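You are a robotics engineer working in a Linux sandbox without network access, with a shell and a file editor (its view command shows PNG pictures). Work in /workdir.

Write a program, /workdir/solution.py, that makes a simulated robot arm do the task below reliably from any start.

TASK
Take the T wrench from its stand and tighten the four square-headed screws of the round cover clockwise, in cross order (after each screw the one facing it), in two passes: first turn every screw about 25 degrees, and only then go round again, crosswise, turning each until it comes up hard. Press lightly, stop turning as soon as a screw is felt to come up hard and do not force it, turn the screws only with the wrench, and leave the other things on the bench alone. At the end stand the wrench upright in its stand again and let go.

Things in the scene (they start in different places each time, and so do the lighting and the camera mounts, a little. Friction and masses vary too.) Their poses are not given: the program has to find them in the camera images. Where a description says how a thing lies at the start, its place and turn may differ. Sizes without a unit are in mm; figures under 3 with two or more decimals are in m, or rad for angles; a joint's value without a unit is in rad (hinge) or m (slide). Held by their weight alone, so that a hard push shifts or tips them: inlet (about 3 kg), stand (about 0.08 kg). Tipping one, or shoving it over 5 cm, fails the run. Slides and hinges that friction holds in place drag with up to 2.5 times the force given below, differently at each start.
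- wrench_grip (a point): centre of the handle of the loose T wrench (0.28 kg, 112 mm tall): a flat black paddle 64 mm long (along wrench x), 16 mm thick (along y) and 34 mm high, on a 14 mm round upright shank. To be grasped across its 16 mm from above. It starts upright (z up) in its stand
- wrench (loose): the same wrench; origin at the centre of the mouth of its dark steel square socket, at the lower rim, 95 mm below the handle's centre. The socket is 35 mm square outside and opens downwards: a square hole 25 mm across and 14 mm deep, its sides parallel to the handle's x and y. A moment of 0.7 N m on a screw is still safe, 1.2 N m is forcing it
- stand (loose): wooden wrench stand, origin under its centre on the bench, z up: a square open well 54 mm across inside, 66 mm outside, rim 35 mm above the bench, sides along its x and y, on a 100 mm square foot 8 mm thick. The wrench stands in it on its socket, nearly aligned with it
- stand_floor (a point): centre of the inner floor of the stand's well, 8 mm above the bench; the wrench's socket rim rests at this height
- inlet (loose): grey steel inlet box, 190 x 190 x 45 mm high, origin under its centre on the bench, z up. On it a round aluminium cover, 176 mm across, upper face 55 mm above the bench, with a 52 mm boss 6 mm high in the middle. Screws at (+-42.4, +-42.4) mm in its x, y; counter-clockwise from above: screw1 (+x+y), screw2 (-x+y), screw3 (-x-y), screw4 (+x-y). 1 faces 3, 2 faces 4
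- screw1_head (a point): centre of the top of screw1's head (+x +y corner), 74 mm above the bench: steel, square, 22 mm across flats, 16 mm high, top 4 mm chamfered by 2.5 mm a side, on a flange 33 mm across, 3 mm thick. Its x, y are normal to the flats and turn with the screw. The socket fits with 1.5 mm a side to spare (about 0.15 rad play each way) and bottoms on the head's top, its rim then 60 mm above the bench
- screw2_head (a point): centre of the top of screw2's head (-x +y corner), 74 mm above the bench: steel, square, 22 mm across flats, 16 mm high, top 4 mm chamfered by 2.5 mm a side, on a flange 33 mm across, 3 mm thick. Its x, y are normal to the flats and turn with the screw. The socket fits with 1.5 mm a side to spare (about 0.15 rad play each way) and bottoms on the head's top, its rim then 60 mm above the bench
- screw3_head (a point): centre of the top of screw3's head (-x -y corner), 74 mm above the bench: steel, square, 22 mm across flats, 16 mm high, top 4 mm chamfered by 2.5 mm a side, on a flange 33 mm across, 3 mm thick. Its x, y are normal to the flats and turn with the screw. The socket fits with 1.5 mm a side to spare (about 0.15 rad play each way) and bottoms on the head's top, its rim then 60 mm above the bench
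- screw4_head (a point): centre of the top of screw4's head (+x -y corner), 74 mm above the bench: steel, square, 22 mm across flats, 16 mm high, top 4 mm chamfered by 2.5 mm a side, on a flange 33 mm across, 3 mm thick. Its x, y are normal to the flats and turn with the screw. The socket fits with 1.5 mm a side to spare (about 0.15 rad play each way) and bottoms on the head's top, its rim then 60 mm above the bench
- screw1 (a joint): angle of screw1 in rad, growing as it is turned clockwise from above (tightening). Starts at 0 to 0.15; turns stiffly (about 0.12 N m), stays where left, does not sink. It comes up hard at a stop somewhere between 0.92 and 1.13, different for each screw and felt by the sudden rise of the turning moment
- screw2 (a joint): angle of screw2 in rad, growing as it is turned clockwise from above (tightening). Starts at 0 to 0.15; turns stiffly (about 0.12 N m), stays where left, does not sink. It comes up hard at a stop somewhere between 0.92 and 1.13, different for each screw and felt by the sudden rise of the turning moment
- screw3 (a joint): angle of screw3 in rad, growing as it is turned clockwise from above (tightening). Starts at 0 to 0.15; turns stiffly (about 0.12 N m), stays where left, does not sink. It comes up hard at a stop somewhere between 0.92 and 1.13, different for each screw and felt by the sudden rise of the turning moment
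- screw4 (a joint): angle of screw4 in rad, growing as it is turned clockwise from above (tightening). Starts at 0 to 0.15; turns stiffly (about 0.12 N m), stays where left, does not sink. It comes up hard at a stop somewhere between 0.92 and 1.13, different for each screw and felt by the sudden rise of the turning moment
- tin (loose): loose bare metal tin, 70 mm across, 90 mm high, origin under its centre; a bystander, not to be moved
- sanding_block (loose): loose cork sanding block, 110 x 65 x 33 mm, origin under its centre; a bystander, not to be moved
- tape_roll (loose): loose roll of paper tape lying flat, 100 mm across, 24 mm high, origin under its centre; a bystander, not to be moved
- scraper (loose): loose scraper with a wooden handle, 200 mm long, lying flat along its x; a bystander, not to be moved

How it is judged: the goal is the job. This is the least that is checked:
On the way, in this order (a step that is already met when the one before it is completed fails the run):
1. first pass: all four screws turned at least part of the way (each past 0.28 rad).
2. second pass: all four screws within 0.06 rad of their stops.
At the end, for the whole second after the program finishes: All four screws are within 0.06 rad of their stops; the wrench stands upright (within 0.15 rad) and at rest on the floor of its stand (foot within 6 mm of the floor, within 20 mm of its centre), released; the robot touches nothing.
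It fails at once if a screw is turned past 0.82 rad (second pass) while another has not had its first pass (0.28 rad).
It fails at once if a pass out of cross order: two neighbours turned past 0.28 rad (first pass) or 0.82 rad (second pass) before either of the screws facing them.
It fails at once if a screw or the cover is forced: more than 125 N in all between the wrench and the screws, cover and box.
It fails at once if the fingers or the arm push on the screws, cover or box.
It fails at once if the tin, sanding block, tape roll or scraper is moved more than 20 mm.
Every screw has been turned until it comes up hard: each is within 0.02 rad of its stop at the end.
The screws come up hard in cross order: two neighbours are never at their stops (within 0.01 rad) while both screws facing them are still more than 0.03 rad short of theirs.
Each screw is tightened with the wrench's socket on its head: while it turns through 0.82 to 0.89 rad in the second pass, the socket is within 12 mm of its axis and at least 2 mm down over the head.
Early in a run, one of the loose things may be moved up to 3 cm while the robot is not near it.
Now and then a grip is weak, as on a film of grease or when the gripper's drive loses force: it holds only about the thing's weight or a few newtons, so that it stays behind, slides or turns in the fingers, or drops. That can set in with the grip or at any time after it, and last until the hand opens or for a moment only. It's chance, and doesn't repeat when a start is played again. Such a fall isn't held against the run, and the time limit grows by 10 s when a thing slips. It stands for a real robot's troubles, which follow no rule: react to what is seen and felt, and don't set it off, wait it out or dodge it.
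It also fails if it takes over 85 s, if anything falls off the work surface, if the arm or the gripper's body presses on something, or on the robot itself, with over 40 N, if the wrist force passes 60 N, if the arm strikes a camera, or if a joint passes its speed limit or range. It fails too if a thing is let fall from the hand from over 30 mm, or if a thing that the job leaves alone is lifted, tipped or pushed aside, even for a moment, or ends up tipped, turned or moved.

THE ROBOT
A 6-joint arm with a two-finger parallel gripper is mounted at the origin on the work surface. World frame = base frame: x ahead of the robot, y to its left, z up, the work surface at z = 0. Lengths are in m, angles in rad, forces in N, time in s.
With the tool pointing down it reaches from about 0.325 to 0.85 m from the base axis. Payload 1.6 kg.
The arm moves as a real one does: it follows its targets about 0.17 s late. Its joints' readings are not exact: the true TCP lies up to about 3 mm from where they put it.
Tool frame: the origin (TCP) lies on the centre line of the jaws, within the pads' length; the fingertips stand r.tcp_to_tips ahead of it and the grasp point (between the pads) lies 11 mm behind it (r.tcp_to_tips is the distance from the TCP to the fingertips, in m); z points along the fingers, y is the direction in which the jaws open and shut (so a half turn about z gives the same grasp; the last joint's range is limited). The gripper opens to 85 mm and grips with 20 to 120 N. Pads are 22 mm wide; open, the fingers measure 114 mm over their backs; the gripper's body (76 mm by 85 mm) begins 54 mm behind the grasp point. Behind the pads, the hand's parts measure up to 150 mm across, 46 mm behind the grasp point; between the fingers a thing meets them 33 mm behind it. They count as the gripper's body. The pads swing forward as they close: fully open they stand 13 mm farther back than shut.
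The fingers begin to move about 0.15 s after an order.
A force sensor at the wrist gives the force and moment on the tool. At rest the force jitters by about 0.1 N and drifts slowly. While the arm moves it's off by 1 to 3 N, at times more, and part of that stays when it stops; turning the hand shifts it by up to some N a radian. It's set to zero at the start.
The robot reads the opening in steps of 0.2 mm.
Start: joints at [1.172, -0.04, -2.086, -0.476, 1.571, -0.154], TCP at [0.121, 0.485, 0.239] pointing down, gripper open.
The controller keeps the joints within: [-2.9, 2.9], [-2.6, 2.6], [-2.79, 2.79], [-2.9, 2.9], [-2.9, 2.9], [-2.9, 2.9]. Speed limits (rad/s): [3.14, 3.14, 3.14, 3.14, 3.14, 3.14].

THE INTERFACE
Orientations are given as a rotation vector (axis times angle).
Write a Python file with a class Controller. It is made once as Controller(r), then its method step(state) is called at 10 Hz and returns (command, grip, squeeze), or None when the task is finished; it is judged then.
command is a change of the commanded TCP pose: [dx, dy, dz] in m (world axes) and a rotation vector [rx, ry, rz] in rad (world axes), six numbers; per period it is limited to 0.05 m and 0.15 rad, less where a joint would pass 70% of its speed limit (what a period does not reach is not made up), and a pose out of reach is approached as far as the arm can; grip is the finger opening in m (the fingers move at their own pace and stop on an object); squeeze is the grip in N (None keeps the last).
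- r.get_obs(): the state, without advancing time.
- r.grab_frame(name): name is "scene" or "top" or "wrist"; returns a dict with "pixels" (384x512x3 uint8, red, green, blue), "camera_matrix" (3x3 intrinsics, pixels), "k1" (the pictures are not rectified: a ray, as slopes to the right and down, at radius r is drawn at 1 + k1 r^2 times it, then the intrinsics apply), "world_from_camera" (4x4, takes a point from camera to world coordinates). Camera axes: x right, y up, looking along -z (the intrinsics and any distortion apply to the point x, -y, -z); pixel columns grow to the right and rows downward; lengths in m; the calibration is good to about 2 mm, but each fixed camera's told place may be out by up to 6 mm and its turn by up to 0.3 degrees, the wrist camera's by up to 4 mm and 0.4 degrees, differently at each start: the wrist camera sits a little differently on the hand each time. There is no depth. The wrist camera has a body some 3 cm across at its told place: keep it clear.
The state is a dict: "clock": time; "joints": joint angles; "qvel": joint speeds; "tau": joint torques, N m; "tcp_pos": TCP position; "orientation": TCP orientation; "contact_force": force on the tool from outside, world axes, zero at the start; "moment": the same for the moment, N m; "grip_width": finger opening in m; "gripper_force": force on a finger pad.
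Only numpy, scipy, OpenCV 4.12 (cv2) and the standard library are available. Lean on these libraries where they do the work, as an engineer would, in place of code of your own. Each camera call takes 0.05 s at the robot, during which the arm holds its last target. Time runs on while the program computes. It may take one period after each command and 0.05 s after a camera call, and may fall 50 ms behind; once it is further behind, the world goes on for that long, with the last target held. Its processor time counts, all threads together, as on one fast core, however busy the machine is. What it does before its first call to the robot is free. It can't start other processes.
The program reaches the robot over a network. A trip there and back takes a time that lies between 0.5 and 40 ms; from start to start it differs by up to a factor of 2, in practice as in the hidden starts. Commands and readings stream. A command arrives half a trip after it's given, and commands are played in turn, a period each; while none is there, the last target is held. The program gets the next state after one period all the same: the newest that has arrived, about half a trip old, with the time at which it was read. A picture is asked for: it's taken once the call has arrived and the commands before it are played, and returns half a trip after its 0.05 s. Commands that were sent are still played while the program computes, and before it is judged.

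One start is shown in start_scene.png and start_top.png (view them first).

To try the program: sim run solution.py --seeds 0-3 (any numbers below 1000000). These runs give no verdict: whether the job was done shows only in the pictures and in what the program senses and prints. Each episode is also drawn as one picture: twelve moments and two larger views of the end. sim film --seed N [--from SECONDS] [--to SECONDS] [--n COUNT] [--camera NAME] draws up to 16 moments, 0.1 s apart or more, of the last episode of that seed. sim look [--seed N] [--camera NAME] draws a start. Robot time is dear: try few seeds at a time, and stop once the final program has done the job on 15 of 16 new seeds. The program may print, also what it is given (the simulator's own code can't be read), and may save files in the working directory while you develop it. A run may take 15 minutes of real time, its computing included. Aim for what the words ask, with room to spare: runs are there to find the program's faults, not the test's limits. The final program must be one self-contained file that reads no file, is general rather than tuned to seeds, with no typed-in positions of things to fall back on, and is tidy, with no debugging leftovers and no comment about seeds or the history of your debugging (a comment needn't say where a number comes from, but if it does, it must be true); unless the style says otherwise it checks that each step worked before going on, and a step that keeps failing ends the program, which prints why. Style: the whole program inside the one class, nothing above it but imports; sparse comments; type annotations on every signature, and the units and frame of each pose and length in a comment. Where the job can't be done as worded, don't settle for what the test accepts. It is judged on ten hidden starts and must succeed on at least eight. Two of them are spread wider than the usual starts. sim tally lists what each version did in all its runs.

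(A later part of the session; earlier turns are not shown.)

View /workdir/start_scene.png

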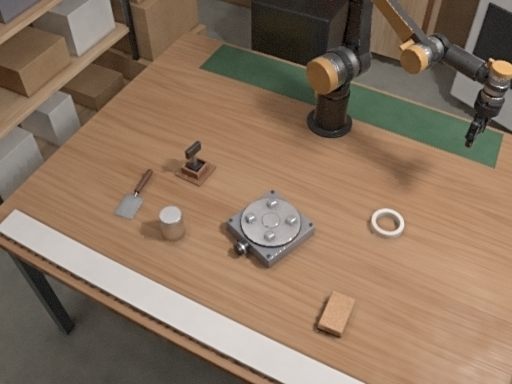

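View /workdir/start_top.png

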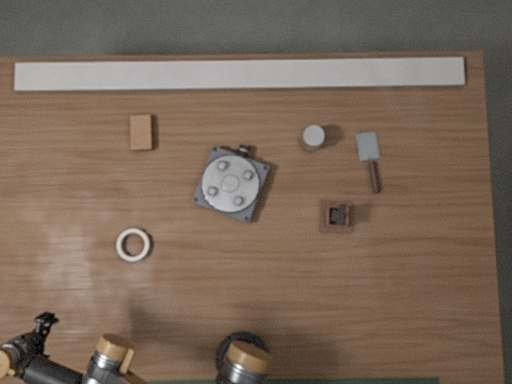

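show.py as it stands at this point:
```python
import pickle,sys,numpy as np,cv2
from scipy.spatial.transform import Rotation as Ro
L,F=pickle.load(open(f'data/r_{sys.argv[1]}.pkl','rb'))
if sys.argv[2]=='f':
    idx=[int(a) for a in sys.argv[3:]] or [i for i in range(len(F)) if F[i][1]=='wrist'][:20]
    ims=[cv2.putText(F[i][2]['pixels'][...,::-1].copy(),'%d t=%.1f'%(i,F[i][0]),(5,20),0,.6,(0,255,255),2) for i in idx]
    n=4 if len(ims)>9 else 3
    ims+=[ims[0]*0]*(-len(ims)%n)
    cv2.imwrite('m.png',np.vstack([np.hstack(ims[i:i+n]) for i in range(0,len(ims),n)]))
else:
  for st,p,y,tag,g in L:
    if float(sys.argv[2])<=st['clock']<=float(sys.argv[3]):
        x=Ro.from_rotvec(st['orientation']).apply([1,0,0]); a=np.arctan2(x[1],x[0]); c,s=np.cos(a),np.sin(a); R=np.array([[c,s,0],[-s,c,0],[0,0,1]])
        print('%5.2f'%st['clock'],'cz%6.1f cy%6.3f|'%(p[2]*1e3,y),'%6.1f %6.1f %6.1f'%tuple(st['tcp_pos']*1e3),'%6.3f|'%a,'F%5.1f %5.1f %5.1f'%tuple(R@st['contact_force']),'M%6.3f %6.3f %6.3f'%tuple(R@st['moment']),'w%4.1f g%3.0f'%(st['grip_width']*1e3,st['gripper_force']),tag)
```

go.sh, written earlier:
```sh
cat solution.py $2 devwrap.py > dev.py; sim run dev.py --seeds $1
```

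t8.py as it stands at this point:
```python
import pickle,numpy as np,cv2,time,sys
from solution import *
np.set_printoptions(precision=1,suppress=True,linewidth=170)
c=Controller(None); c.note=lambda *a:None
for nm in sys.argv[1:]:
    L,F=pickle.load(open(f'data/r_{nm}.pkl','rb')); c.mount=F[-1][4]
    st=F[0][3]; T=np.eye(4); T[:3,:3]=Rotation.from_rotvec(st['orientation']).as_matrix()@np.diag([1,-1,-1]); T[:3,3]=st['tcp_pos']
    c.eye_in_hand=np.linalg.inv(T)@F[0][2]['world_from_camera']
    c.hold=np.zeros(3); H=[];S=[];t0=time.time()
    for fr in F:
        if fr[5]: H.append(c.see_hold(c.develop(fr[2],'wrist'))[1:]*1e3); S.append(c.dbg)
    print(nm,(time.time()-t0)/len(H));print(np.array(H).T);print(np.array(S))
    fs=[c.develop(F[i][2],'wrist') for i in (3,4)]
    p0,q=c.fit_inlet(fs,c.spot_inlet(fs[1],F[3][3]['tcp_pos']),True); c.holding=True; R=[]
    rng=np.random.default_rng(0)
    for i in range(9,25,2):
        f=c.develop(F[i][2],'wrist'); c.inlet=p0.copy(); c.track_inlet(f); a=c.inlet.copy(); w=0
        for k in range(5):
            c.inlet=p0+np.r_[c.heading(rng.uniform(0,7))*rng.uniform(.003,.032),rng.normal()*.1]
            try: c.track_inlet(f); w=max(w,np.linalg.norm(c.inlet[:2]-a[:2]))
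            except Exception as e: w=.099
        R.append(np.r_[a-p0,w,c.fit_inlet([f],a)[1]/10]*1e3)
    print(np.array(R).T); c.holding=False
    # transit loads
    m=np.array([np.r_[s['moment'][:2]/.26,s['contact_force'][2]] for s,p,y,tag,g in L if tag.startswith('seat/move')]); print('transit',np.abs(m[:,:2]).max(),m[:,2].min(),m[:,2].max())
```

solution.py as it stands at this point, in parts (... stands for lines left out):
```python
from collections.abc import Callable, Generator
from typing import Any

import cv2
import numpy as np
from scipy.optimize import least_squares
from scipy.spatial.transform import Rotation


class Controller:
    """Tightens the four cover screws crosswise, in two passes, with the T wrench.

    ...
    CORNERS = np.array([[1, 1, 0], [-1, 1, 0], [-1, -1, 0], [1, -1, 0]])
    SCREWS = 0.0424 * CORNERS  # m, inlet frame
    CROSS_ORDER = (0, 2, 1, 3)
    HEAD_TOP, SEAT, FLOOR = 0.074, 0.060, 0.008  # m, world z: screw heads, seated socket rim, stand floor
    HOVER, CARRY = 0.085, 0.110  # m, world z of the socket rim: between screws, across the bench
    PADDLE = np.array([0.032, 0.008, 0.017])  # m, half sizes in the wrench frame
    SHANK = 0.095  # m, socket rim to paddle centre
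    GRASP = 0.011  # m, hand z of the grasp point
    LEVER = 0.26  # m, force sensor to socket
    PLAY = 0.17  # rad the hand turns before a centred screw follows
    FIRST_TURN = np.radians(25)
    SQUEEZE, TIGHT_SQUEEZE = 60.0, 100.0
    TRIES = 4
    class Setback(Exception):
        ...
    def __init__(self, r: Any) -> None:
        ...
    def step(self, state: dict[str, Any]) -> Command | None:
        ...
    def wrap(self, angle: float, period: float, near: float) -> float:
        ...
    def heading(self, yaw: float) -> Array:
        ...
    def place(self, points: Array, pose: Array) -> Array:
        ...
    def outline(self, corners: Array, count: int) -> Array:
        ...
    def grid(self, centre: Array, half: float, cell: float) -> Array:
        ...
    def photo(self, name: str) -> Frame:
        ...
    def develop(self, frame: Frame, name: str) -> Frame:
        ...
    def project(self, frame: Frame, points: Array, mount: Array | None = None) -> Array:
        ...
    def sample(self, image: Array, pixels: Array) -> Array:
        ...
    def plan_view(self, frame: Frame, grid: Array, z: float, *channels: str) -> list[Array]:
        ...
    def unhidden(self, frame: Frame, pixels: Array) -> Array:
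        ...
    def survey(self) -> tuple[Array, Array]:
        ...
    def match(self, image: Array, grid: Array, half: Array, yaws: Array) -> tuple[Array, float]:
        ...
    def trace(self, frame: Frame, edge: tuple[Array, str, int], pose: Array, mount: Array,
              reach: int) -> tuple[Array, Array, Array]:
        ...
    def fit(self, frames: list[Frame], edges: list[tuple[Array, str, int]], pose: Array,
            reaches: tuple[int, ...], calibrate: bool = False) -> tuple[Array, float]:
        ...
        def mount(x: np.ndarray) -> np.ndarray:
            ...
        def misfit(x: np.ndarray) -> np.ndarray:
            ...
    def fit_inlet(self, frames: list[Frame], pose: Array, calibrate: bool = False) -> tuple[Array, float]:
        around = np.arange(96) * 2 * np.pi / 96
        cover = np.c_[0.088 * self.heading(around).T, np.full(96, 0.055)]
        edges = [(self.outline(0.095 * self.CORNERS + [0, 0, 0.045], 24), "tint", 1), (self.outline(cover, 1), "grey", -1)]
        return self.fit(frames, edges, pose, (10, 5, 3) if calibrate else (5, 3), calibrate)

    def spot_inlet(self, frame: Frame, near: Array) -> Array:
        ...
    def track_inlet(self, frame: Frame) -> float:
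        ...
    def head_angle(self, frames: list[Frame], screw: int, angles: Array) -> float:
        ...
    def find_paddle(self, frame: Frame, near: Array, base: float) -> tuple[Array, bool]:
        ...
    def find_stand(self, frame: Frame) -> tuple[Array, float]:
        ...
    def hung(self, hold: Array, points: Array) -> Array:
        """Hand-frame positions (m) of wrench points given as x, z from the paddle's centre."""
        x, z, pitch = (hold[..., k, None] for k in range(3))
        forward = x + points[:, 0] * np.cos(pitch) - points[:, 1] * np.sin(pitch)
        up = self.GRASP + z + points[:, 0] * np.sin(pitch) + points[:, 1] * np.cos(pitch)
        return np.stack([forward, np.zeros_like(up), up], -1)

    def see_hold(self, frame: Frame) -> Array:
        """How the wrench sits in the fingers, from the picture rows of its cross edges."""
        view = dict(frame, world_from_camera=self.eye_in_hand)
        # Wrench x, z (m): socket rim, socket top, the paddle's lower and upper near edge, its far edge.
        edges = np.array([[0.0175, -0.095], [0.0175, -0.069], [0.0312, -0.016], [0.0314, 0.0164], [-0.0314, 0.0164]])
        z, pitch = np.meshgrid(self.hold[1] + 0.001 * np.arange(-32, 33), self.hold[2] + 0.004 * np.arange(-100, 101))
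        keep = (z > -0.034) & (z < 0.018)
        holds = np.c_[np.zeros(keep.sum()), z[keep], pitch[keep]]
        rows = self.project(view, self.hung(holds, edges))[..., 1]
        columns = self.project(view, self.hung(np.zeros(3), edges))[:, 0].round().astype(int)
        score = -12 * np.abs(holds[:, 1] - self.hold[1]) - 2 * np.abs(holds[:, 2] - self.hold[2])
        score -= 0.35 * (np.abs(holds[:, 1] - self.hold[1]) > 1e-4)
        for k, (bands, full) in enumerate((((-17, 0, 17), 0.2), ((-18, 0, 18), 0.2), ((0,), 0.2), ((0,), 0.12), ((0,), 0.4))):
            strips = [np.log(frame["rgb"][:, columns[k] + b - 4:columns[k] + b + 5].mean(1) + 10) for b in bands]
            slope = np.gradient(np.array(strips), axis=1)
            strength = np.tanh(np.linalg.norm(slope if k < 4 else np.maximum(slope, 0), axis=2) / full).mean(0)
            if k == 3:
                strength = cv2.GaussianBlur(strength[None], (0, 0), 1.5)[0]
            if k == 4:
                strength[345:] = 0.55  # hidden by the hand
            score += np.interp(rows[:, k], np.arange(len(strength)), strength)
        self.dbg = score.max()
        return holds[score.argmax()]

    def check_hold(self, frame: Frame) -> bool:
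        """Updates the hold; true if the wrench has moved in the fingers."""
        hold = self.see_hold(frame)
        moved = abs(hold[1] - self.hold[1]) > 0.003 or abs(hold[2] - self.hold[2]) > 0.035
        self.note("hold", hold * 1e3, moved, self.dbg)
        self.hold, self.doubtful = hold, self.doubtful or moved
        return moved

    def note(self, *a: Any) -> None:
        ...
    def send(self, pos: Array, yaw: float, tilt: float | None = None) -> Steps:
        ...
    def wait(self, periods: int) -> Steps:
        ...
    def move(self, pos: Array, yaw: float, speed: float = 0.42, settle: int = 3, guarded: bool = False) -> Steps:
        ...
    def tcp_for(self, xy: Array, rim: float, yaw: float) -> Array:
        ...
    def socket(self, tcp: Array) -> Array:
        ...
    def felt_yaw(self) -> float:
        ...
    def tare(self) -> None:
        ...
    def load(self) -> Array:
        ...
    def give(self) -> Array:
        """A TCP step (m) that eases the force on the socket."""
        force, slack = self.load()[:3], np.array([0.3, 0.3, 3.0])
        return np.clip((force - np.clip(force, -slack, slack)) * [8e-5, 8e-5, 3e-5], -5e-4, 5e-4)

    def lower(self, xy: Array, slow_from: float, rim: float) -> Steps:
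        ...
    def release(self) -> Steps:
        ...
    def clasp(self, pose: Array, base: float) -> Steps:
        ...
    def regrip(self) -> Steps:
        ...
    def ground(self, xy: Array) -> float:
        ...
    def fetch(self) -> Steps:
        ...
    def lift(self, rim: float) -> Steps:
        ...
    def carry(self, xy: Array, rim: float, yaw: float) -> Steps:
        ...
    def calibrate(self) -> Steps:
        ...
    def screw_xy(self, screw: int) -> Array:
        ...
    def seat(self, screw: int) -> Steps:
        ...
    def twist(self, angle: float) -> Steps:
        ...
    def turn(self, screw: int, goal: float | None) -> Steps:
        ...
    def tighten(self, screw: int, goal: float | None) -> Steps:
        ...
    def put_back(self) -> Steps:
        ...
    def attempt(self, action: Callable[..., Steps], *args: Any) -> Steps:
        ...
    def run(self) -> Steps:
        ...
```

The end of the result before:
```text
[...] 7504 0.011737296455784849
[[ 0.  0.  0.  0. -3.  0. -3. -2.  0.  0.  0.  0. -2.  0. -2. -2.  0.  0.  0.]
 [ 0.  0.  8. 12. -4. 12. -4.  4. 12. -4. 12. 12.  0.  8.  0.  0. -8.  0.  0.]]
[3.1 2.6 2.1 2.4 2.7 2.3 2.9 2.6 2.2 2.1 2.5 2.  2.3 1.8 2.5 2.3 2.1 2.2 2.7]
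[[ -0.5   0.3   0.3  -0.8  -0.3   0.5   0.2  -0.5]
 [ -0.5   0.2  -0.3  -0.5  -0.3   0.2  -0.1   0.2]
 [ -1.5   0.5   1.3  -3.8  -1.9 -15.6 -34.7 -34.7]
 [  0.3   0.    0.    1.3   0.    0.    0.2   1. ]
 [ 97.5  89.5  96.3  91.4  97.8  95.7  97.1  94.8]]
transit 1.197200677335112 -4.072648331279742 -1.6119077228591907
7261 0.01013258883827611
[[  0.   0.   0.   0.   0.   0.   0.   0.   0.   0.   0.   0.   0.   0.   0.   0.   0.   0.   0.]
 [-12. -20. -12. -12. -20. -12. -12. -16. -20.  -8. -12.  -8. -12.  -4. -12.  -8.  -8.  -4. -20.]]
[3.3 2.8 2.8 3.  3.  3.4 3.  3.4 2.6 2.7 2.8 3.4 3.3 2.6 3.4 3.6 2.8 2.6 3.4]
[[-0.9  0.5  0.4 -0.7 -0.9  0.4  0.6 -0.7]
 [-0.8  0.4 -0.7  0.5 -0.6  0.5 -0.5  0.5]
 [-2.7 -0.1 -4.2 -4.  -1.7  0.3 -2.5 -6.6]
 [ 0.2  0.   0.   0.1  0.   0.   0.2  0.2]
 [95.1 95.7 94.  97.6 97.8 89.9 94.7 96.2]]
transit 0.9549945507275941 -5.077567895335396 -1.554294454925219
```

```bash
cd /workdir; python3 show.py 7504 38.2 42.6; for v in "0.0943 0.0873" "0.0937 0.0868"; do set -- $v; sed "s/0.095 \* self.CORNERS/$1 * self.CORNERS/; s/0.088 \* self.heading/$2 * self.heading/" solution.py > sol2.py; sed 's/from solution/from sol2/; s/print(np.array(R).T)/print(c.mount*1e3);print(np.array(R).T[:2])/; s/range(5)/range(0)/; /print(nm/d; /transit/d' t8.py > t9.py; python3 t9.py a7f5 93fb 7504 7261; echo; done
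```

```text
38.25 cz 146.2 cy 0.645|  582.9  -67.4  147.4  0.705| F  0.5   0.4  -2.7 M-0.004 -0.005  0.006 w15.4 g 60 turn/send
38.35 cz 146.2 cy 0.585|  582.9  -67.4  146.5  0.698| F  0.9   0.4  -3.0 M 0.011 -0.025 -0.006 w15.4 g 60 turn/send
38.45 cz 146.2 cy 0.525|  582.9  -67.4  146.2  0.665| F  0.7   0.8  -2.6 M 0.017 -0.026 -0.008 w15.4 g 60 turn/send
38.55 cz 146.2 cy 0.465|  582.8  -67.4  146.0  0.615| F -0.3   1.0  -2.7 M-0.037  0.334  0.015 w15.4 g 60 turn/send
38.65 cz 146.2 cy 0.405|  582.7  -67.5  145.9  0.559| F -1.9  -0.7  -3.2 M-0.223  0.537  0.253 w15.4 g 60 turn/send
38.75 cz 146.2 cy 0.345|  582.7  -67.4  145.9  0.501| F -1.6   1.0  -2.6 M-0.152  0.550  0.288 w15.4 g 60 turn/send
38.85 cz 146.2 cy 0.285|  582.7  -67.4  145.8  0.441| F -2.1   0.6  -1.5 M-0.091  0.549  0.287 w15.4 g 60 turn/send
38.95 cz 146.2 cy 0.225|  582.7  -67.4  145.8  0.382| F -1.8   0.6  -0.9 M-0.045  0.540  0.295 w15.4 g 60 turn/send
39.05 cz 146.3 cy 0.165|  582.7  -67.4  145.8  0.322| F -1.7   0.9   0.7 M-0.007  0.547  0.293 w15.4 g 60 turn/send
39.15 cz 146.3 cy 0.132|  582.7  -67.4  145.8  0.262| F -1.6   1.1   0.8 M 0.072  0.555  0.283 w15.4 g 60 turn/send
39.25 cz 146.3 cy 0.119|  582.6  -67.4  145.8  0.205| F -1.8   1.9   1.4 M 0.091  0.562  0.290 w15.4 g 60 turn/send
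39.35 cz 146.4 cy 0.106|  582.6  -67.3  145.7  0.162| F -1.6   1.7   2.4 M 0.093  0.528  0.277 w15.4 g 60 turn/send
39.45 cz 146.5 cy 0.093|  582.6  -67.3  145.7  0.135| F -1.4   1.6   3.1 M 0.038  0.433  0.285 w15.4 g 60 turn/send
39.55 cz 146.6 cy 0.080|  582.4  -67.3  145.7  0.117| F  0.7   0.4   0.8 M-0.176 -0.035  0.280 w15.4 g 60 turn/send
39.65 cz 146.6 cy 0.067|  582.2  -67.3  145.8  0.102| F  2.9   0.9  -2.1 M-0.176 -0.584  0.276 w15.4 g 60 turn/send
39.75 cz 146.6 cy 0.054|  582.0  -67.3  145.8  0.088| F  3.7   0.4  -4.3 M-0.243 -0.863  0.285 w15.4 g 60 turn/send
39.85 cz 146.6 cy 0.041|  582.0  -67.3  145.8  0.075| F  3.4   0.7  -4.2 M-0.215 -0.761  0.270 w15.4 g 59 turn/send
39.95 cz 146.6 cy 0.028|  581.9  -67.3  145.8  0.062| F  3.7   0.7  -3.9 M-0.243 -0.916  0.276 w15.4 g 59 turn/send
40.05 cz 146.6 cy 0.015|  581.9  -67.3  145.8  0.049| F  4.1   0.9  -2.8 M-0.242 -1.015  0.265 w15.4 g 60 turn/send
40.15 cz 146.6 cy 0.002|  581.9  -67.4  145.8  0.035| F  4.4   0.6  -3.9 M-0.232 -1.025  0.274 w15.4 g 60 turn/send
40.25 cz 146.6 cy-0.011|  581.9  -67.4  145.8  0.022| F  3.4   1.2  -5.5 M-0.161 -0.716  0.273 w15.4 g 60 turn/send
40.35 cz 146.6 cy-0.024|  582.0  -67.4  145.9  0.010| F  2.4   0.9  -7.8 M-0.096 -0.547  0.276 w15.4 g 59 turn/send
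40.45 cz 146.6 cy-0.037|  582.1  -67.3  145.9 -0.003| F  0.3   1.4  -7.4 M 0.044 -0.045  0.287 w15.4 g 59 turn/send
40.55 cz 146.6 cy-0.050|  582.4  -67.4  145.9 -0.016| F -2.1   2.2  -5.8 M 0.197  0.646  0.286 w15.4 g 59 turn/send
40.65 cz 146.6 cy-0.063|  582.6  -67.5  145.8 -0.029| F -3.7   3.1  -4.4 M 0.317  1.125  0.284 w15.4 g 59 turn/send
40.75 cz 146.6 cy-0.076|  582.7  -67.5  145.8 -0.042| F -4.3   2.7  -4.6 M 0.316  1.264  0.280 w15.4 g 59 turn/send
40.85 cz 146.6 cy-0.089|  582.7  -67.5  145.8 -0.056| F -4.7   2.5  -4.3 M 0.310  1.295  0.286 w15.4 g 59 turn/send
40.95 cz 146.6 cy-0.102|  582.7  -67.5  145.8 -0.069| F -4.6   2.8  -4.4 M 0.300  1.290  0.278 w15.4 g 59 turn/send
41.05 cz 146.6 cy-0.115|  582.7  -67.5  145.8 -0.082| F -4.9   2.8  -4.2 M 0.284  1.313  0.273 w15.4 g 59 turn/send
41.15 cz 146.6 cy-0.128|  582.7  -67.5  145.8 -0.095| F -5.2   2.8  -3.6 M 0.258  1.272  0.273 w15.4 g 59 turn/send
41.25 cz 146.6 cy-0.141|  582.5  -67.5  145.8 -0.108| F -3.0   2.3  -3.5 M 0.188  0.914  0.280 w15.4 g 59 turn/send
41.35 cz 146.6 cy-0.154|  582.0  -67.4  145.9 -0.121| F  0.6   1.8  -6.5 M 0.137  0.028  0.273 w15.4 g 59 turn/send
41.45 cz 146.6 cy-0.167|  581.6  -67.4  145.9 -0.134| F  2.5   2.3  -9.1 M 0.191 -0.547  0.270 w15.4 g 59 turn/send
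41.55 cz 146.6 cy-0.180|  581.2  -67.5  145.9 -0.147| F  2.2   2.2  -8.9 M 0.132 -0.470  0.270 w15.4 g 59 turn/send
41.65 cz 146.6 cy-0.193|  581.0  -67.5  146.0 -0.160| F  1.6   2.2  -8.8 M 0.111 -0.336  0.307 w15.4 g 59 turn/send
41.75 cz 146.6 cy-0.144|  581.0  -67.5  146.0 -0.173| F  0.2   2.2  -8.3 M 0.127 -0.066  0.411 w15.4 g 59 turn/move/send
41.85 cz 146.6 cy-0.052|  581.0  -67.6  146.1 -0.180| F  0.2   2.2  -8.4 M 0.106  0.101  0.431 w15.4 g 59 turn/move/send
41.95 cz 146.6 cy-0.003|  581.0  -67.6  146.2 -0.155| F -0.7   2.3  -5.5 M 0.140  0.262  0.113 w15.4 g 59 turn/move/send
42.05 cz 146.6 cy-0.003|  581.3  -67.6  146.8 -0.098| F -1.7   2.2  -2.9 M 0.146  0.436  0.001 w15.4 g 60 turn/move/wait/send
42.15 cz 150.2 cy-0.003|  581.4  -67.7  147.1 -0.046| F -0.2   1.3  -3.2 M 0.069  0.119 -0.004 w15.4 g 60 withdraw/move/send
42.25 cz 158.2 cy-0.003|  581.5  -67.8  147.5 -0.020| F  0.7   1.7  -2.8 M 0.055  0.002 -0.011 w15.4 g 60 withdraw/move/send
42.35 cz 166.1 cy-0.003|  580.9  -67.7  149.0 -0.009| F  0.0   1.7  -3.3 M 0.044  0.025 -0.008 w15.4 g 60 withdraw/move/send
42.45 cz 169.7 cy-0.003|  581.0  -67.7  154.5 -0.006| F  0.6   1.8  -3.3 M 0.040 -0.016  0.003 w15.4 g 60 withdraw/move/send
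42.55 cz 169.7 cy-0.003|  581.4  -67.8  161.6 -0.004| F  0.5   1.5  -2.7 M 0.047 -0.020 -0.008 w15.4 g 60 withdraw/move/wait/send
[0.5 0.6 1.8 1.5 7.3 0.5]
[[-0.5 -0.1 -1.   0.4 -0.3 -0.3 -0.8  0.9]
 [ 1.2 -0.9  0.   0.3  1.1 -0.8 -0.   0.2]]
[-0.7 -1.1 -0.6 -0.2 -1.4 -0.4]
[[-0.6  0.3 -0.8  0.5 -0.5  0.2 -0.6  0.5]
 [ 0.8 -0.6 -0.1  0.3  0.8 -0.6 -0.2  0.3]]
[-0.3 -3.5  4.   2.1  0.5  0.1]
[[-0.6  0.5 -0.1 -0.3 -0.4  0.7 -0.2  0. ]
 [-0.1 -0.3 -0.5 -0.3  0.2 -0.3 -0.3  0.3]]
[-1.4 -5.8  2.6  2.9  1.4  0.2]
[[-1.1  0.8  0.1 -0.3 -1.1  0.7  0.2 -0.3]
 [-0.3  0.1 -0.9  0.8 -0.2  0.1 -0.8  0.8]]

[0.2 0.5 0.3 1.9 6.4 0.4]
[[-0.3 -0.3 -1.2  0.7 -0.  -0.5 -1.   1. ]
 [ 1.5 -1.1  0.3 -0.   1.3 -1.   0.2 -0.1]]
[-0.7 -1.  -2.2 -0.4 -1.3 -0.3]
[[-0.4  0.1 -1.1  0.8 -0.2  0.  -0.9  0.9]
 [ 1.1 -0.9  0.1  0.1  1.1 -0.9  0.   0.1]]
[-0.3 -3.5  2.4  2.3  0.5  0.1]
[[-0.6  0.7 -0.3  0.1 -0.5  0.9 -0.4  0.4]
 [ 0.2 -0.6 -0.6 -0.2  0.5 -0.7 -0.5  0.4]]
[-1.3 -5.7  1.   2.8  1.6  0.3]
[[-1.3  1.  -0.2  0.1 -1.3  0.9 -0.1 -0. ]
 [-0.  -0.2 -1.1  1.   0.1 -0.1 -1.   1. ]]
```

```bash
cd /workdir; python3 - <<'E'
s=open('solution.py').read()
def rep(a,b):
    global s
    assert s.count(a)==1,a
    s=s.replace(a,b)
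rep("np.array([0.3, 0.3, 3.0])","np.array([0.8, 0.8, 3.0])")
rep("[8e-5, 8e-5, 3e-5]","[5e-5, 5e-5, 2e-5]")
rep("""abs(hold[1] - self.hold[1]) > 0.003 or abs(hold[2] - self.hold[2]) > 0.035""","""abs(hold[1] - self.hold[1]) > 0.0045 or abs(hold[2] - self.hold[2]) > 0.038""")
rep("""        self.hold, self.doubtful = hold, self.doubtful or moved
""","""        self.hold = hold if moved else self.hold + [0, 0, 0.3] * (hold - self.hold)
        self.doubtful |= moved
""")
open('solution.py','w').write(s)
E
cat > faults.py <<'E'

Clean = Controller
class Controller(Clean):
    """PLAN: (first clock, stack substring, kind, periods)"""
    def step(s, st):
        if not hasattr(s, 'plan'): s.plan = list(PLAN); s.act = None; s.hide = 0
        if s.hide > 0: st = dict(st, grip_width=.0154, gripper_force=60.); s.hide -= 1
        if s.act and s.act[0] == 'soft': st = dict(st, gripper_force=3.)
        out = super().step(st)
        if out is None: return out
        g = s.script; names = []
        while g is not None and getattr(g, 'gi_frame', None) is not None:
            names.append(g.gi_code.co_name); g = g.gi_yieldfrom
        if s.plan and not s.act and s.holding and st['clock'] > s.plan[0][0] and s.plan[0][1] in '/'.join(names) and s.plan[0][1] not in s.prev:
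            s.act = list(s.plan.pop(0)[2:]); print('FAULT', st['clock'], s.act)
        s.prev = '/'.join(names)
        if s.act:
            if s.act[1] > 0: s.act[1] -= 1
            elif s.act[2] > 0 and s.grip < .01:
                s.act[2] -= 1
                if s.act[0] == 'grease': s.hide = 4
                return out[0], s.act[3], out[2]
            else: s.act = None
        return out
E
(cat faults.py; echo "PLAN=[(0,'lift/move','grease',0,2,.018),(20,'lift/move','grease',0,2,.018),(30,'turn','soft',5,50,.02),(40,'lift/move','grease',0,8,.018)]") > f1.py
bash go.sh 6 f1.py
```

```text
seed 6: ran (73.7 s)
  peaks (forces smoothed over 0.04 s; joint_speed as a share of its limit): {'wrist_N': 12.77, 'joint_speed': 0.49}
  printed:
    numpy/_core/fromnumeric.py:3860: RuntimeWarning: Mean of empty slice.
      return _methods._mean(a, axis=axis, dtype=dtype,
    numpy/_core/_methods.py:144: RuntimeWarning: invalid value encountered in scalar divide
      ret = ret.dtype.type(ret / rcount)
    5.2 calibrated [ 0.6326 -0.0712  1.0525] 0.9294 [-1.2539 -2.1284  0.0768  6.3903  0.98    0.1813] [0.14 0.01 0.06 0.03]
    6.8 paddle [ 0.525  -0.3006 -0.0273] 0.71 0.9231
    7.7 paddle [ 0.5251 -0.301  -0.0305] 0.7408 0.8033
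    FAULT 9.375 ['grease', 0, 2, 0.018]
    10.3 hold [  0.     -23.7125  -4.    ] True 2.7352
    14.9 hold [0.    0.025 0.   ] False 2.6796
    16.8 hold [ 0.     0.025 12.   ] False 2.5772
    16.8 inlet [-0.6491 -0.2903 -1.6401] 0.9744
    18.1 seat 0 0.0615 [0. 0.]
    19.3 turned 0 0.5564 0.2895 0.2816 [-1.1004  0.    ]
    20.3 hold [ 0.     0.025 11.6  ] False 2.7645
    21.5 hold [ 0.    -2.975 -2.   ] False 2.5627
    21.5 inlet [0.9657 0.425  1.3238] 0.9346
    22.8 seat 2 0.0615 [0. 0.]
    24.0 turned 2 0.4787 0.2208 0.2177 [-1.0836 -0.2798]
    FAULT 24.3417 ['grease', 0, 2, 0.018]
    24.9 hold [  0.    -13.975   7.6  ] True 3.0064
    28.2 hold [ 0.      0.0148 -8.    ] False 3.2443
    29.2 hold [ 0.      0.0148 -6.4   ] False 3.1822
    29.2 inlet [-0.077  -0.5757  0.9269] 0.962
    30.6 seat 1 0.0615 [0. 0.]
    FAULT 30.6 ['soft', 5, 50, 0.02]
    30.7 turned 1 0.01 -0.0037 nan [0. 0.]
    30.9 s: the grip went soft while turning; trying again
    33.5 turned 1 0.432 0.2557 0.243 [-1.4196 -0.0493]
    34.4 hold [0.     0.0145 4.    ] False 3.2818
    35.5 hold [0.     0.0145 9.2   ] False 2.5811
    35.5 inlet [-0.802   0.4094 -6.0717] 0.8875
    36.9 seat 3 0.0615 [0. 0.]
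    38.2 turned 3 0.4597 0.1956 0.1993 [-0.3912  0.    ]
    39.1 hold [ 0.      0.0145 11.6   ] False 2.5776
    40.2 hold [0.     0.0145 6.    ] False 2.8699
    40.2 inlet [ 0.1123 -0.1067  1.9038] 0.9348
    41.5 seat 0 0.0615 [0. 0.]
    44.4 turned 0 1.0995 0.4547 0.291 [0.041 0.   ]
    FAULT 44.7167 ['grease', 0, 8, 0.018]
    45.3 hold [  0.     -23.9855   6.    ] True 3.2567
    47.9 hold [ 0.     -0.0381  0.    ] False 3.7252
    49.0 hold [ 0.     -0.0381 -4.    ] False 3.2014
    49.0 inlet [0.5778 0.1531 3.0977] 0.9343
    50.4 seat 2 0.0615 [0. 0.]
    53.8 turned 2 1.1425 0.3576 0.1924 [ 0.164  -0.1202]
    54.7 hold [ 0.     -0.0381 -1.2   ] False 2.6434
    55.9 hold [ 0.     -0.0381 -5.2   ] False 3.2876
    55.9 inlet [ 0.0675 -0.4166 -0.8044] 0.9493
    57.3 seat 1 0.0615 [0. 0.]
    60.0 turned 1 1.0476 0.4542 0.2657 [-0.4234  0.0015]
    60.9 hold [ 0.     -0.0381 -2.4   ] False 3.6859
    62.0 hold [ 0.     -0.0381  1.6   ] False 2.8516
    62.0 inlet [-0.5392  0.6636 -2.7479] 0.9467
    63.4 seat 3 0.0615 [0. 0.]
    65.6 turned 3 0.9821 0.3421 0.211 [-0.5064 -0.    ]
    66.6 hold [ 0.     -0.0381 -1.2   ] False 2.9352
    68.2 hold [  0.      -0.0381 -13.2   ] False 2.8981
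    68.2 stand [ 0.5254 -0.299  -0.1905] [   0.3787    1.9638 -160.    ] 3.5852
    69.6 hold [ 0.     -0.0381 -8.8   ] False 2.9627
    71.0 put 0.008
    72.3 paddle [ 0.5261 -0.2996  2.9603] 0.6663 0.7778
    All four screws are tight and the wrench is back in its stand.
    LOG data/r_54f9.pkl
seed 6 drawn, picture: /workdir/pics/film_20_6.png
1 run
```

```bash
cd /workdir; cat > brief.py <<'E'
import sys,re
for l in sys.stdin:
    if ' hold ' in l and 'False' in l: continue
    if re.search(r' seat \d 0.0615',l) or 'drawn' in l: continue
    if ' inlet [' in l:
        v=[float(x) for x in re.findall(r'-?[\d.]+',l)]
        if max(abs(v[1]),abs(v[2]))<2 and abs(v[3])<12 and v[4]>.8: continue
    m=re.search(r'turned (\d) (\S+) (\S+) (\S+)',l)
    if m: print('  T%s:%.2f/%.2f/%.2f'%(m[1],*map(float,m.groups()[1:])),end=''); continue
    print(l,end='')
E
bash go.sh 7-10 > o.txt; python3 brief.py < o.txt; python3 show.py 54f9 f 5 6 7 8 9; cp m.png m1.png
```

View /workdir/m1.png

```text
seed 7: ran (65.54 s)
  peaks (forces smoothed over 0.04 s; joint_speed as a share of its limit): {'wrist_N': 14.93, 'joint_speed': 0.49}
  printed:
    5.0 calibrated [0.6233 0.0236 0.9486] 0.9673 [ 0.0867 -1.2315  2.1716  2.0395 -0.7421 -0.1967] [0.12 0.13 0.09 0.08]
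    6.8 paddle [ 0.4076 -0.2622  0.2246] 0.6695 0.8448
    7.8 paddle [ 0.4068 -0.2621  0.2311] 0.6893 0.7
  T0:0.54/0.21/0.22  T2:0.51/0.15/0.15  T1:0.55/0.18/0.19  T3:0.50/0.19/0.20  T0:1.10/0.42/0.21  T2:1.14/0.32/0.16  T1:1.05/0.36/0.18  T3:1.00/0.38/0.19    56.6 stand [ 0.4049 -0.2627  0.3111] [-1.904  -0.6121 80.    ] 3.4199
    57.9 hold [  0.      -0.6926 116.    ] True 3.1163
    57.9 s: the wrench moved in the fingers; trying again
    58.7 hold [ 0.      1.3074 -4.    ] True 2.7206
    60.2 stand [ 0.4049 -0.2627  0.3111] [ 0.  0. -0.] 3.4085
    62.9 put 0.01
    64.2 paddle [ 0.4057 -0.2625  0.3724] 0.6928 0.7917
    All four screws are tight and the wrench is back in its stand.
    LOG data/r_9778.pkl
seed 8: ran (61.73 s, 0.08 s of it while the program computed)
  peaks (forces smoothed over 0.04 s; joint_speed as a share of its limit): {'wrist_N': 7.39, 'joint_speed': 0.45}
  printed:
    4.0 calibrated [0.4158 0.2278 0.7291] 0.9415 [ 0.7331 -0.0199  2.3285 -1.004   1.5498  0.3754] [0.03 0.07 0.09 0.06]
    6.2 paddle [ 0.5364 -0.2203  3.0893] 0.5727 0.2558
    7.1 paddle [ 0.5323 -0.2227  2.8954] 0.6239 0.9508
  T0:0.45/0.15/0.16  T2:0.51/0.21/0.22  T1:0.49/0.14/0.15  T3:0.48/0.16/0.17  T0:0.98/0.30/0.15    36.1 inlet [ 2.204  -0.0814  4.5911] 1.0
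  T2:1.05/0.40/0.23  T1:1.08/0.29/0.16  T3:1.14/0.35/0.17    56.3 stand [ 0.5342 -0.2229 -0.1262] [  1.9841  -0.2518 120.    ] 3.7801
    59.1 put 0.008
    60.4 paddle [ 0.5358 -0.2227  3.037 ] 0.655 0.7759
    All four screws are tight and the wrench is back in its stand.
    LOG data/r_f4ba.pkl
seed 9: ran (64.98 s, 0.08 s of it while the program computed)
  peaks (forces smoothed over 0.04 s; joint_speed as a share of its limit): {'wrist_N': 15.81, 'joint_speed': 0.62}
  printed:
    4.8 calibrated [ 0.473  -0.0385  0.038 ] 0.9533 [-0.7939 -0.6798  2.0284 -4.6722  5.5406  0.3379] [0.1  0.07 0.14 0.01]
    6.5 paddle [ 0.4179 -0.3192  0.2276] 0.4847 0.9815
    7.6 paddle [ 0.4188 -0.3194  0.2576] 0.4642 0.8537
  T0:0.52/0.14/0.14  T2:0.56/0.24/0.25  T1:0.49/0.21/0.22  T3:0.44/0.16/0.18  T0:0.97/0.27/0.13    34.9 hold [0.     5.3152 6.    ] True 2.077
  T2:1.05/0.41/0.24  T1:1.10/0.42/0.22  T3:1.13/0.30/0.17    59.5 stand [ 0.4202 -0.3177  0.4176] [  1.4226   1.7251 160.    ] 3.0566
    62.3 put 0.0081
    63.6 paddle [ 0.4229 -0.3144  0.3864] 0.5139 0.9189
    All four screws are tight and the wrench is back in its stand.
    LOG data/r_c115.pkl
seed 10: ran (62.62 s, 0.08 s of it while the program computed)
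  peaks (forces smoothed over 0.04 s; joint_speed as a share of its limit): {'wrist_N': 8.85, 'joint_speed': 0.66}
  printed:
    4.7 calibrated [ 0.5391  0.0526 -0.0222] 0.9348 [ 2.504   0.3209  5.998  -0.9419  0.166   0.2784] [0.07 0.08 0.04 0.13]
    6.8 paddle [ 0.4155 -0.383   0.2601] 0.6774 0.9661
    7.9 paddle [ 0.4157 -0.3832  0.2862] 0.7027 0.8679
  T0:0.49/0.19/0.20  T2:0.46/0.26/0.28  T1:0.50/0.14/0.15  T3:0.55/0.13/0.15  T0:0.99/0.34/0.20  T2:1.06/0.50/0.29  T1:1.09/0.30/0.16  T3:1.13/0.30/0.13    57.2 stand [ 0.4173 -0.3848  0.3262] [ 1.5882 -1.5741 40.    ] 3.4135
    60.0 put 0.0081
    61.3 paddle [ 0.4186 -0.3842  0.3894] 0.7097 0.7955
    All four screws are tight and the wrench is back in its stand.
    LOG data/r_07e0.pkl
4 run
```

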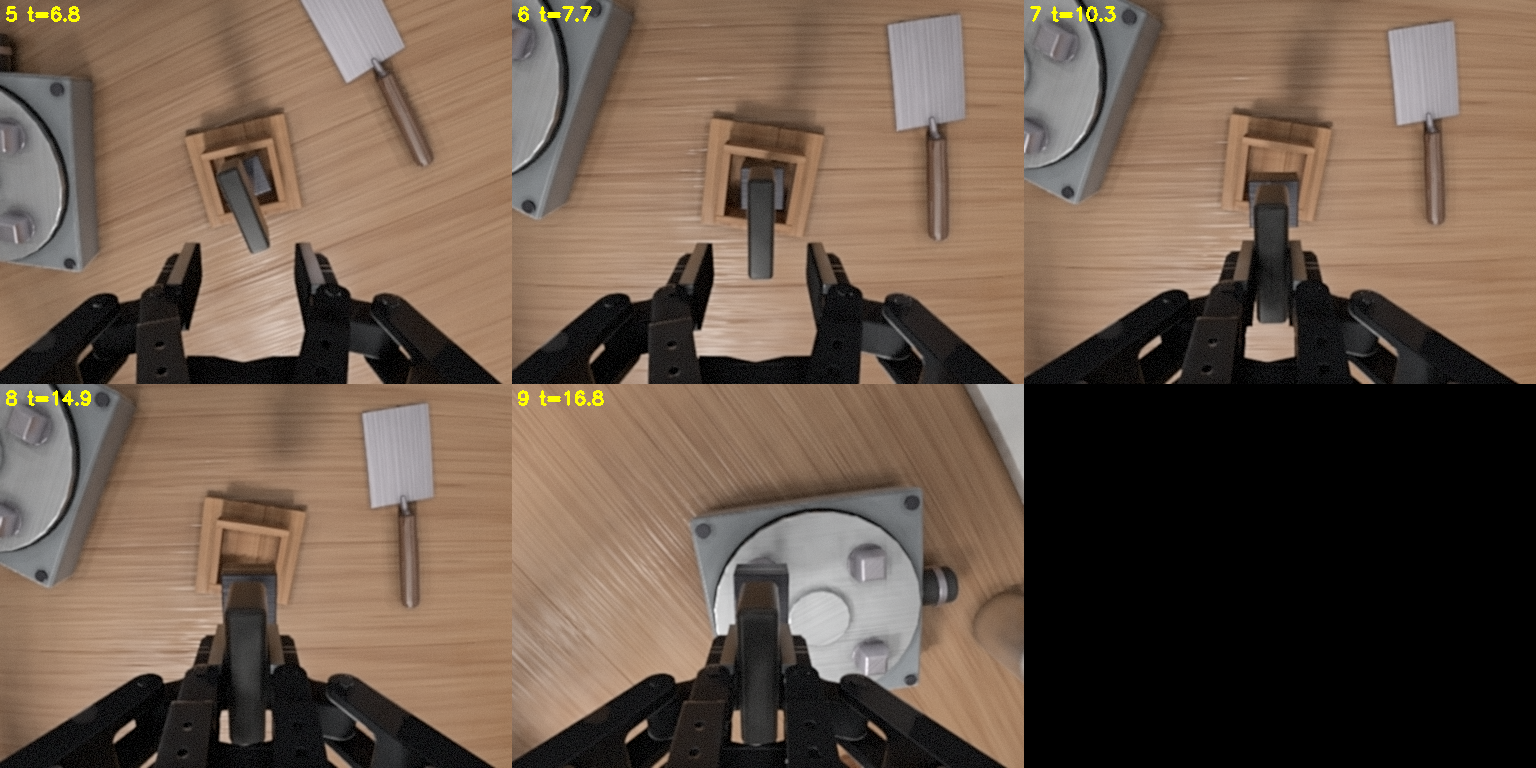

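```bash
cd /workdir; python3 - <<'E'
s=open('solution.py').read()
i=s.index("    def see_hold"); j=s.index("    def note")
s=s[:i]+'''    def row_edges(self, frame: Frame, columns: Array, full: float, rising: bool = False) -> Array:
        """For each picture row, the strength (0 to 1) of a level edge in narrow strips about the columns."""
        slope = np.gradient(np.log([frame["rgb"][:, c - 4:c + 5].mean(1) + 10 for c in columns]), axis=1)
        return np.tanh(np.linalg.norm(np.maximum(slope, 0) if rising else slope, axis=2) / full).mean(0)

    def check_hold(self, frame: Frame) -> bool:
        """Updates the hold from the picture rows of the wrench's cross edges; true if it has slipped."""
        view = dict(frame, world_from_camera=self.eye_in_hand)
        # Wrench x, z (m): socket rim, socket top, the paddle's lower and upper near edge, its far edge.
        edges = np.array([[0.0175, -0.095], [0.0175, -0.069], [0.0312, -0.016], [0.0314, 0.0164], [-0.0314, 0.0164]])
        columns = self.project(view, self.hung(np.zeros(3), edges))[:, :1].round().astype(int)
        behind = self.row_edges(frame, columns[0] + [-36, 36], 0.2)
        profiles = [np.maximum(self.row_edges(frame, columns[k] + [-17, 0, 17], 0.2) - 0.6 * behind, 0) for k in (0, 1)]
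        profiles += [self.row_edges(frame, columns[2], 0.2), gaussian_filter1d(self.row_edges(frame, columns[3], 0.12), 1.5),
                     self.row_edges(frame, columns[4], 0.4, rising=True)]
        profiles[4][345:] = 0.55  # hidden by the hand
        slide, swing = (a.ravel() for a in np.meshgrid(0.001 * np.arange(-32, 33), 0.004 * np.arange(-100, 101)))
        holds = self.hold + np.c_[np.zeros_like(slide), slide, swing]
        slipped = (np.abs(slide) > 0.0045) | (np.abs(swing) > 0.038)
        rows = self.project(view, self.hung(holds, edges))[..., 1]
        score = sum(np.interp(rows[:, k], np.arange(len(p)), p) for k, p in enumerate(profiles))
        score -= 8 * np.abs(slide) + 1.5 * np.abs(swing) + 0.45 * slipped + 9 * (np.abs(holds[:, 1] + 0.008) > 0.026)
        best = score.argmax()
        self.dbg = score[slipped].max() - score[~slipped].max()
        self.note("hold", holds[best] * 1e3, slipped[best], self.dbg)
        self.hold = holds[best] if slipped[best] else self.hold + [0, 0, 0.3 * swing[best]]
        self.doubtful |= slipped[best]
        return slipped[best]

'''+s[j:]
s=s.replace("from scipy.optimize","from scipy.ndimage import gaussian_filter1d\nfrom scipy.optimize")
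open('solution.py','w').write(s)
E
cat > t8.py <<'E'
import pickle,numpy as np,cv2,time,sys
from solution import *
np.set_printoptions(precision=1,suppress=True,linewidth=200)
c=Controller(None); N=[]; c.note=lambda *a:N.append(a)
for nm in sys.argv[1:]:
    L,F=pickle.load(open(f'data/r_{nm}.pkl','rb')); c.mount=F[-1][4]
    st=F[0][3]; T=np.eye(4); T[:3,:3]=Rotation.from_rotvec(st['orientation']).as_matrix()@np.diag([1,-1,-1]); T[:3,3]=st['tcp_pos']
    c.eye_in_hand=np.linalg.inv(T)@F[0][2]['world_from_camera']
    c.hold=np.zeros(3); N.clear();t0=time.time()
    for fr in F:
        h=c.hold
        if fr[5] and c.check_hold(c.develop(fr[2],'wrist')): print('   slip',fr[0],N[-1]); c.hold=h
    print(nm,round((time.time()-t0)/len(N),3),np.array([n[3] for n in N]),c.hold*1e3)
E
python3 t8.py a7f5 93fb 7504 7261 54f9 9778 f4ba c115 07e0
cat > t10.py <<'E'
import pickle,numpy as np,cv2,sys
from solution import *
c=Controller(None); c.note=lambda *a:print(*a); ims=[]
for nm,i in (('c115',5),('c115',6),('f4ba',5),('7261',6),('93fb',5),('9778',-1)):
    L,F=pickle.load(open(f'data/r_{nm}.pkl','rb')); c.mount=F[-1][4]
    f=c.develop(F[i][2],'wrist'); p,ok=c.find_paddle(f,F[i][3]['tcp_pos'][:2],.008)
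    im=cv2.resize(f['pixels'][...,::-1],None,fx=3,fy=3); b=cv2.cvtColor(cv2.resize((f['black']*255).astype(np.uint8),None,fx=3,fy=3),cv2.COLOR_GRAY2BGR)
    for u in c.project(f,c.place(c.outline(c.CORNERS*c.PADDLE+[0,0,.119],8)[:,0],p)): cv2.circle(im,tuple(np.round(u*3+1).astype(int).tolist()),2,(0,0,255),-1)
    ims.append(np.vstack([im[380:930,590:910],b[380:930,590:910]]))
cv2.imwrite('m.png',np.hstack(ims))
E
python3 t10.py
```

View /workdir/m.png

```text
a7f5 0.022 [-0.7 -1.  -0.8 -0.9 -1.  -0.8 -1.2 -1.1 -0.7 -0.9 -0.8 -0.6 -0.8 -0.8 -1.  -0.7 -0.7 -0.8 -1.1] [0.  0.  2.4]
93fb 0.018 [-0.9 -0.9 -0.8 -0.5 -0.9 -0.3 -1.  -0.8 -0.8 -0.8 -0.8 -0.7 -0.5 -0.9 -0.7 -0.8 -0.9 -0.7 -1.1] [  0.   0. -12.]
7504 0.013 [-0.8 -0.9 -0.8 -0.9 -1.1 -0.8 -1.1 -1.  -0.8 -0.8 -1.  -0.5 -0.9 -0.7 -0.9 -0.8 -0.9 -0.7 -0.8] [ 0.  0. -0.]
7261 0.014 [-0.6 -0.6 -0.8 -1.  -1.1 -1.1 -1.1 -1.2 -0.8 -1.  -1.  -1.  -1.  -0.7 -1.2 -1.2 -0.9 -0.6 -0.9] [ 0.   0.  -7.2]
   slip 10.275 ('hold', array([  0., -24.,  -8.]), np.True_, np.float64(0.9534101950072336))
   slip 24.9417 ('hold', array([  0. , -14. ,   7.6]), np.True_, np.float64(0.8946224592777932))
   slip 45.3167 ('hold', array([  0. , -23. ,   9.2]), np.True_, np.float64(1.5555774426312574))
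54f9 0.014 [ 1.  -0.5 -0.7 -0.8 -0.9  0.9 -0.9 -0.9 -1.1 -0.9 -0.6 -0.8  1.6 -1.1 -0.8 -0.5 -0.9 -1.2 -0.7 -0.8 -0.5 -0.4] [0.  0.  2.4]
9778 0.013 [-0.4 -0.8 -0.6 -0.9 -0.9 -1.1 -0.9 -0.7 -0.6 -0.5 -0.9 -0.9 -0.5 -1.  -1.  -0.5 -0.5 -0.4 -0.6 -0.7 -0.4 -0.5 -0.6] [ 0.   0.  -3.6]
f4ba 0.012 [-0.9 -0.7 -1.  -0.8 -0.8 -1.2 -1.  -0.7 -0.8 -0.7 -1.1 -0.8 -0.7 -1.  -1.  -0.9 -0.5 -1.1 -1. ] [ 0.  0. -6.]
c115 0.011 [-0.9 -0.6 -0.5 -0.9 -0.4 -0.8 -0.6 -0.7 -0.4 -0.5 -0.2 -0.4 -0.6 -0.5 -0.9 -0.5 -0.6 -0.5 -1.1 -1. ] [0.  0.  2.4]
07e0 0.013 [-0.7 -0.9 -0.9 -0.9 -0.5 -0.9 -0.5 -0.7 -1.  -0.9 -1.1 -0.4 -0.7 -0.5 -1.  -1.2 -1.  -0.9 -0.8] [0. 0. 0.]
paddle [ 0.418797   -0.31898644  0.23740839] 0.4852440059185028 0.975
paddle [ 0.41883597 -0.3194568   0.25877349] 0.46510976552963257 0.8461538461538461
paddle [ 0.5356114  -0.22101656  3.04187375] 0.5657967925071716 0.29545454545454547
paddle [ 0.4031827  -0.19807759  2.58738117] 0.6446586847305298 0.8076923076923077
paddle [ 0.48367479 -0.32164824  2.84270264] 0.6601797938346863 0.711864406779661
paddle [ 0.40573338 -0.26240294  0.36482423] 0.6962998509407043 0.7735849056603774
```

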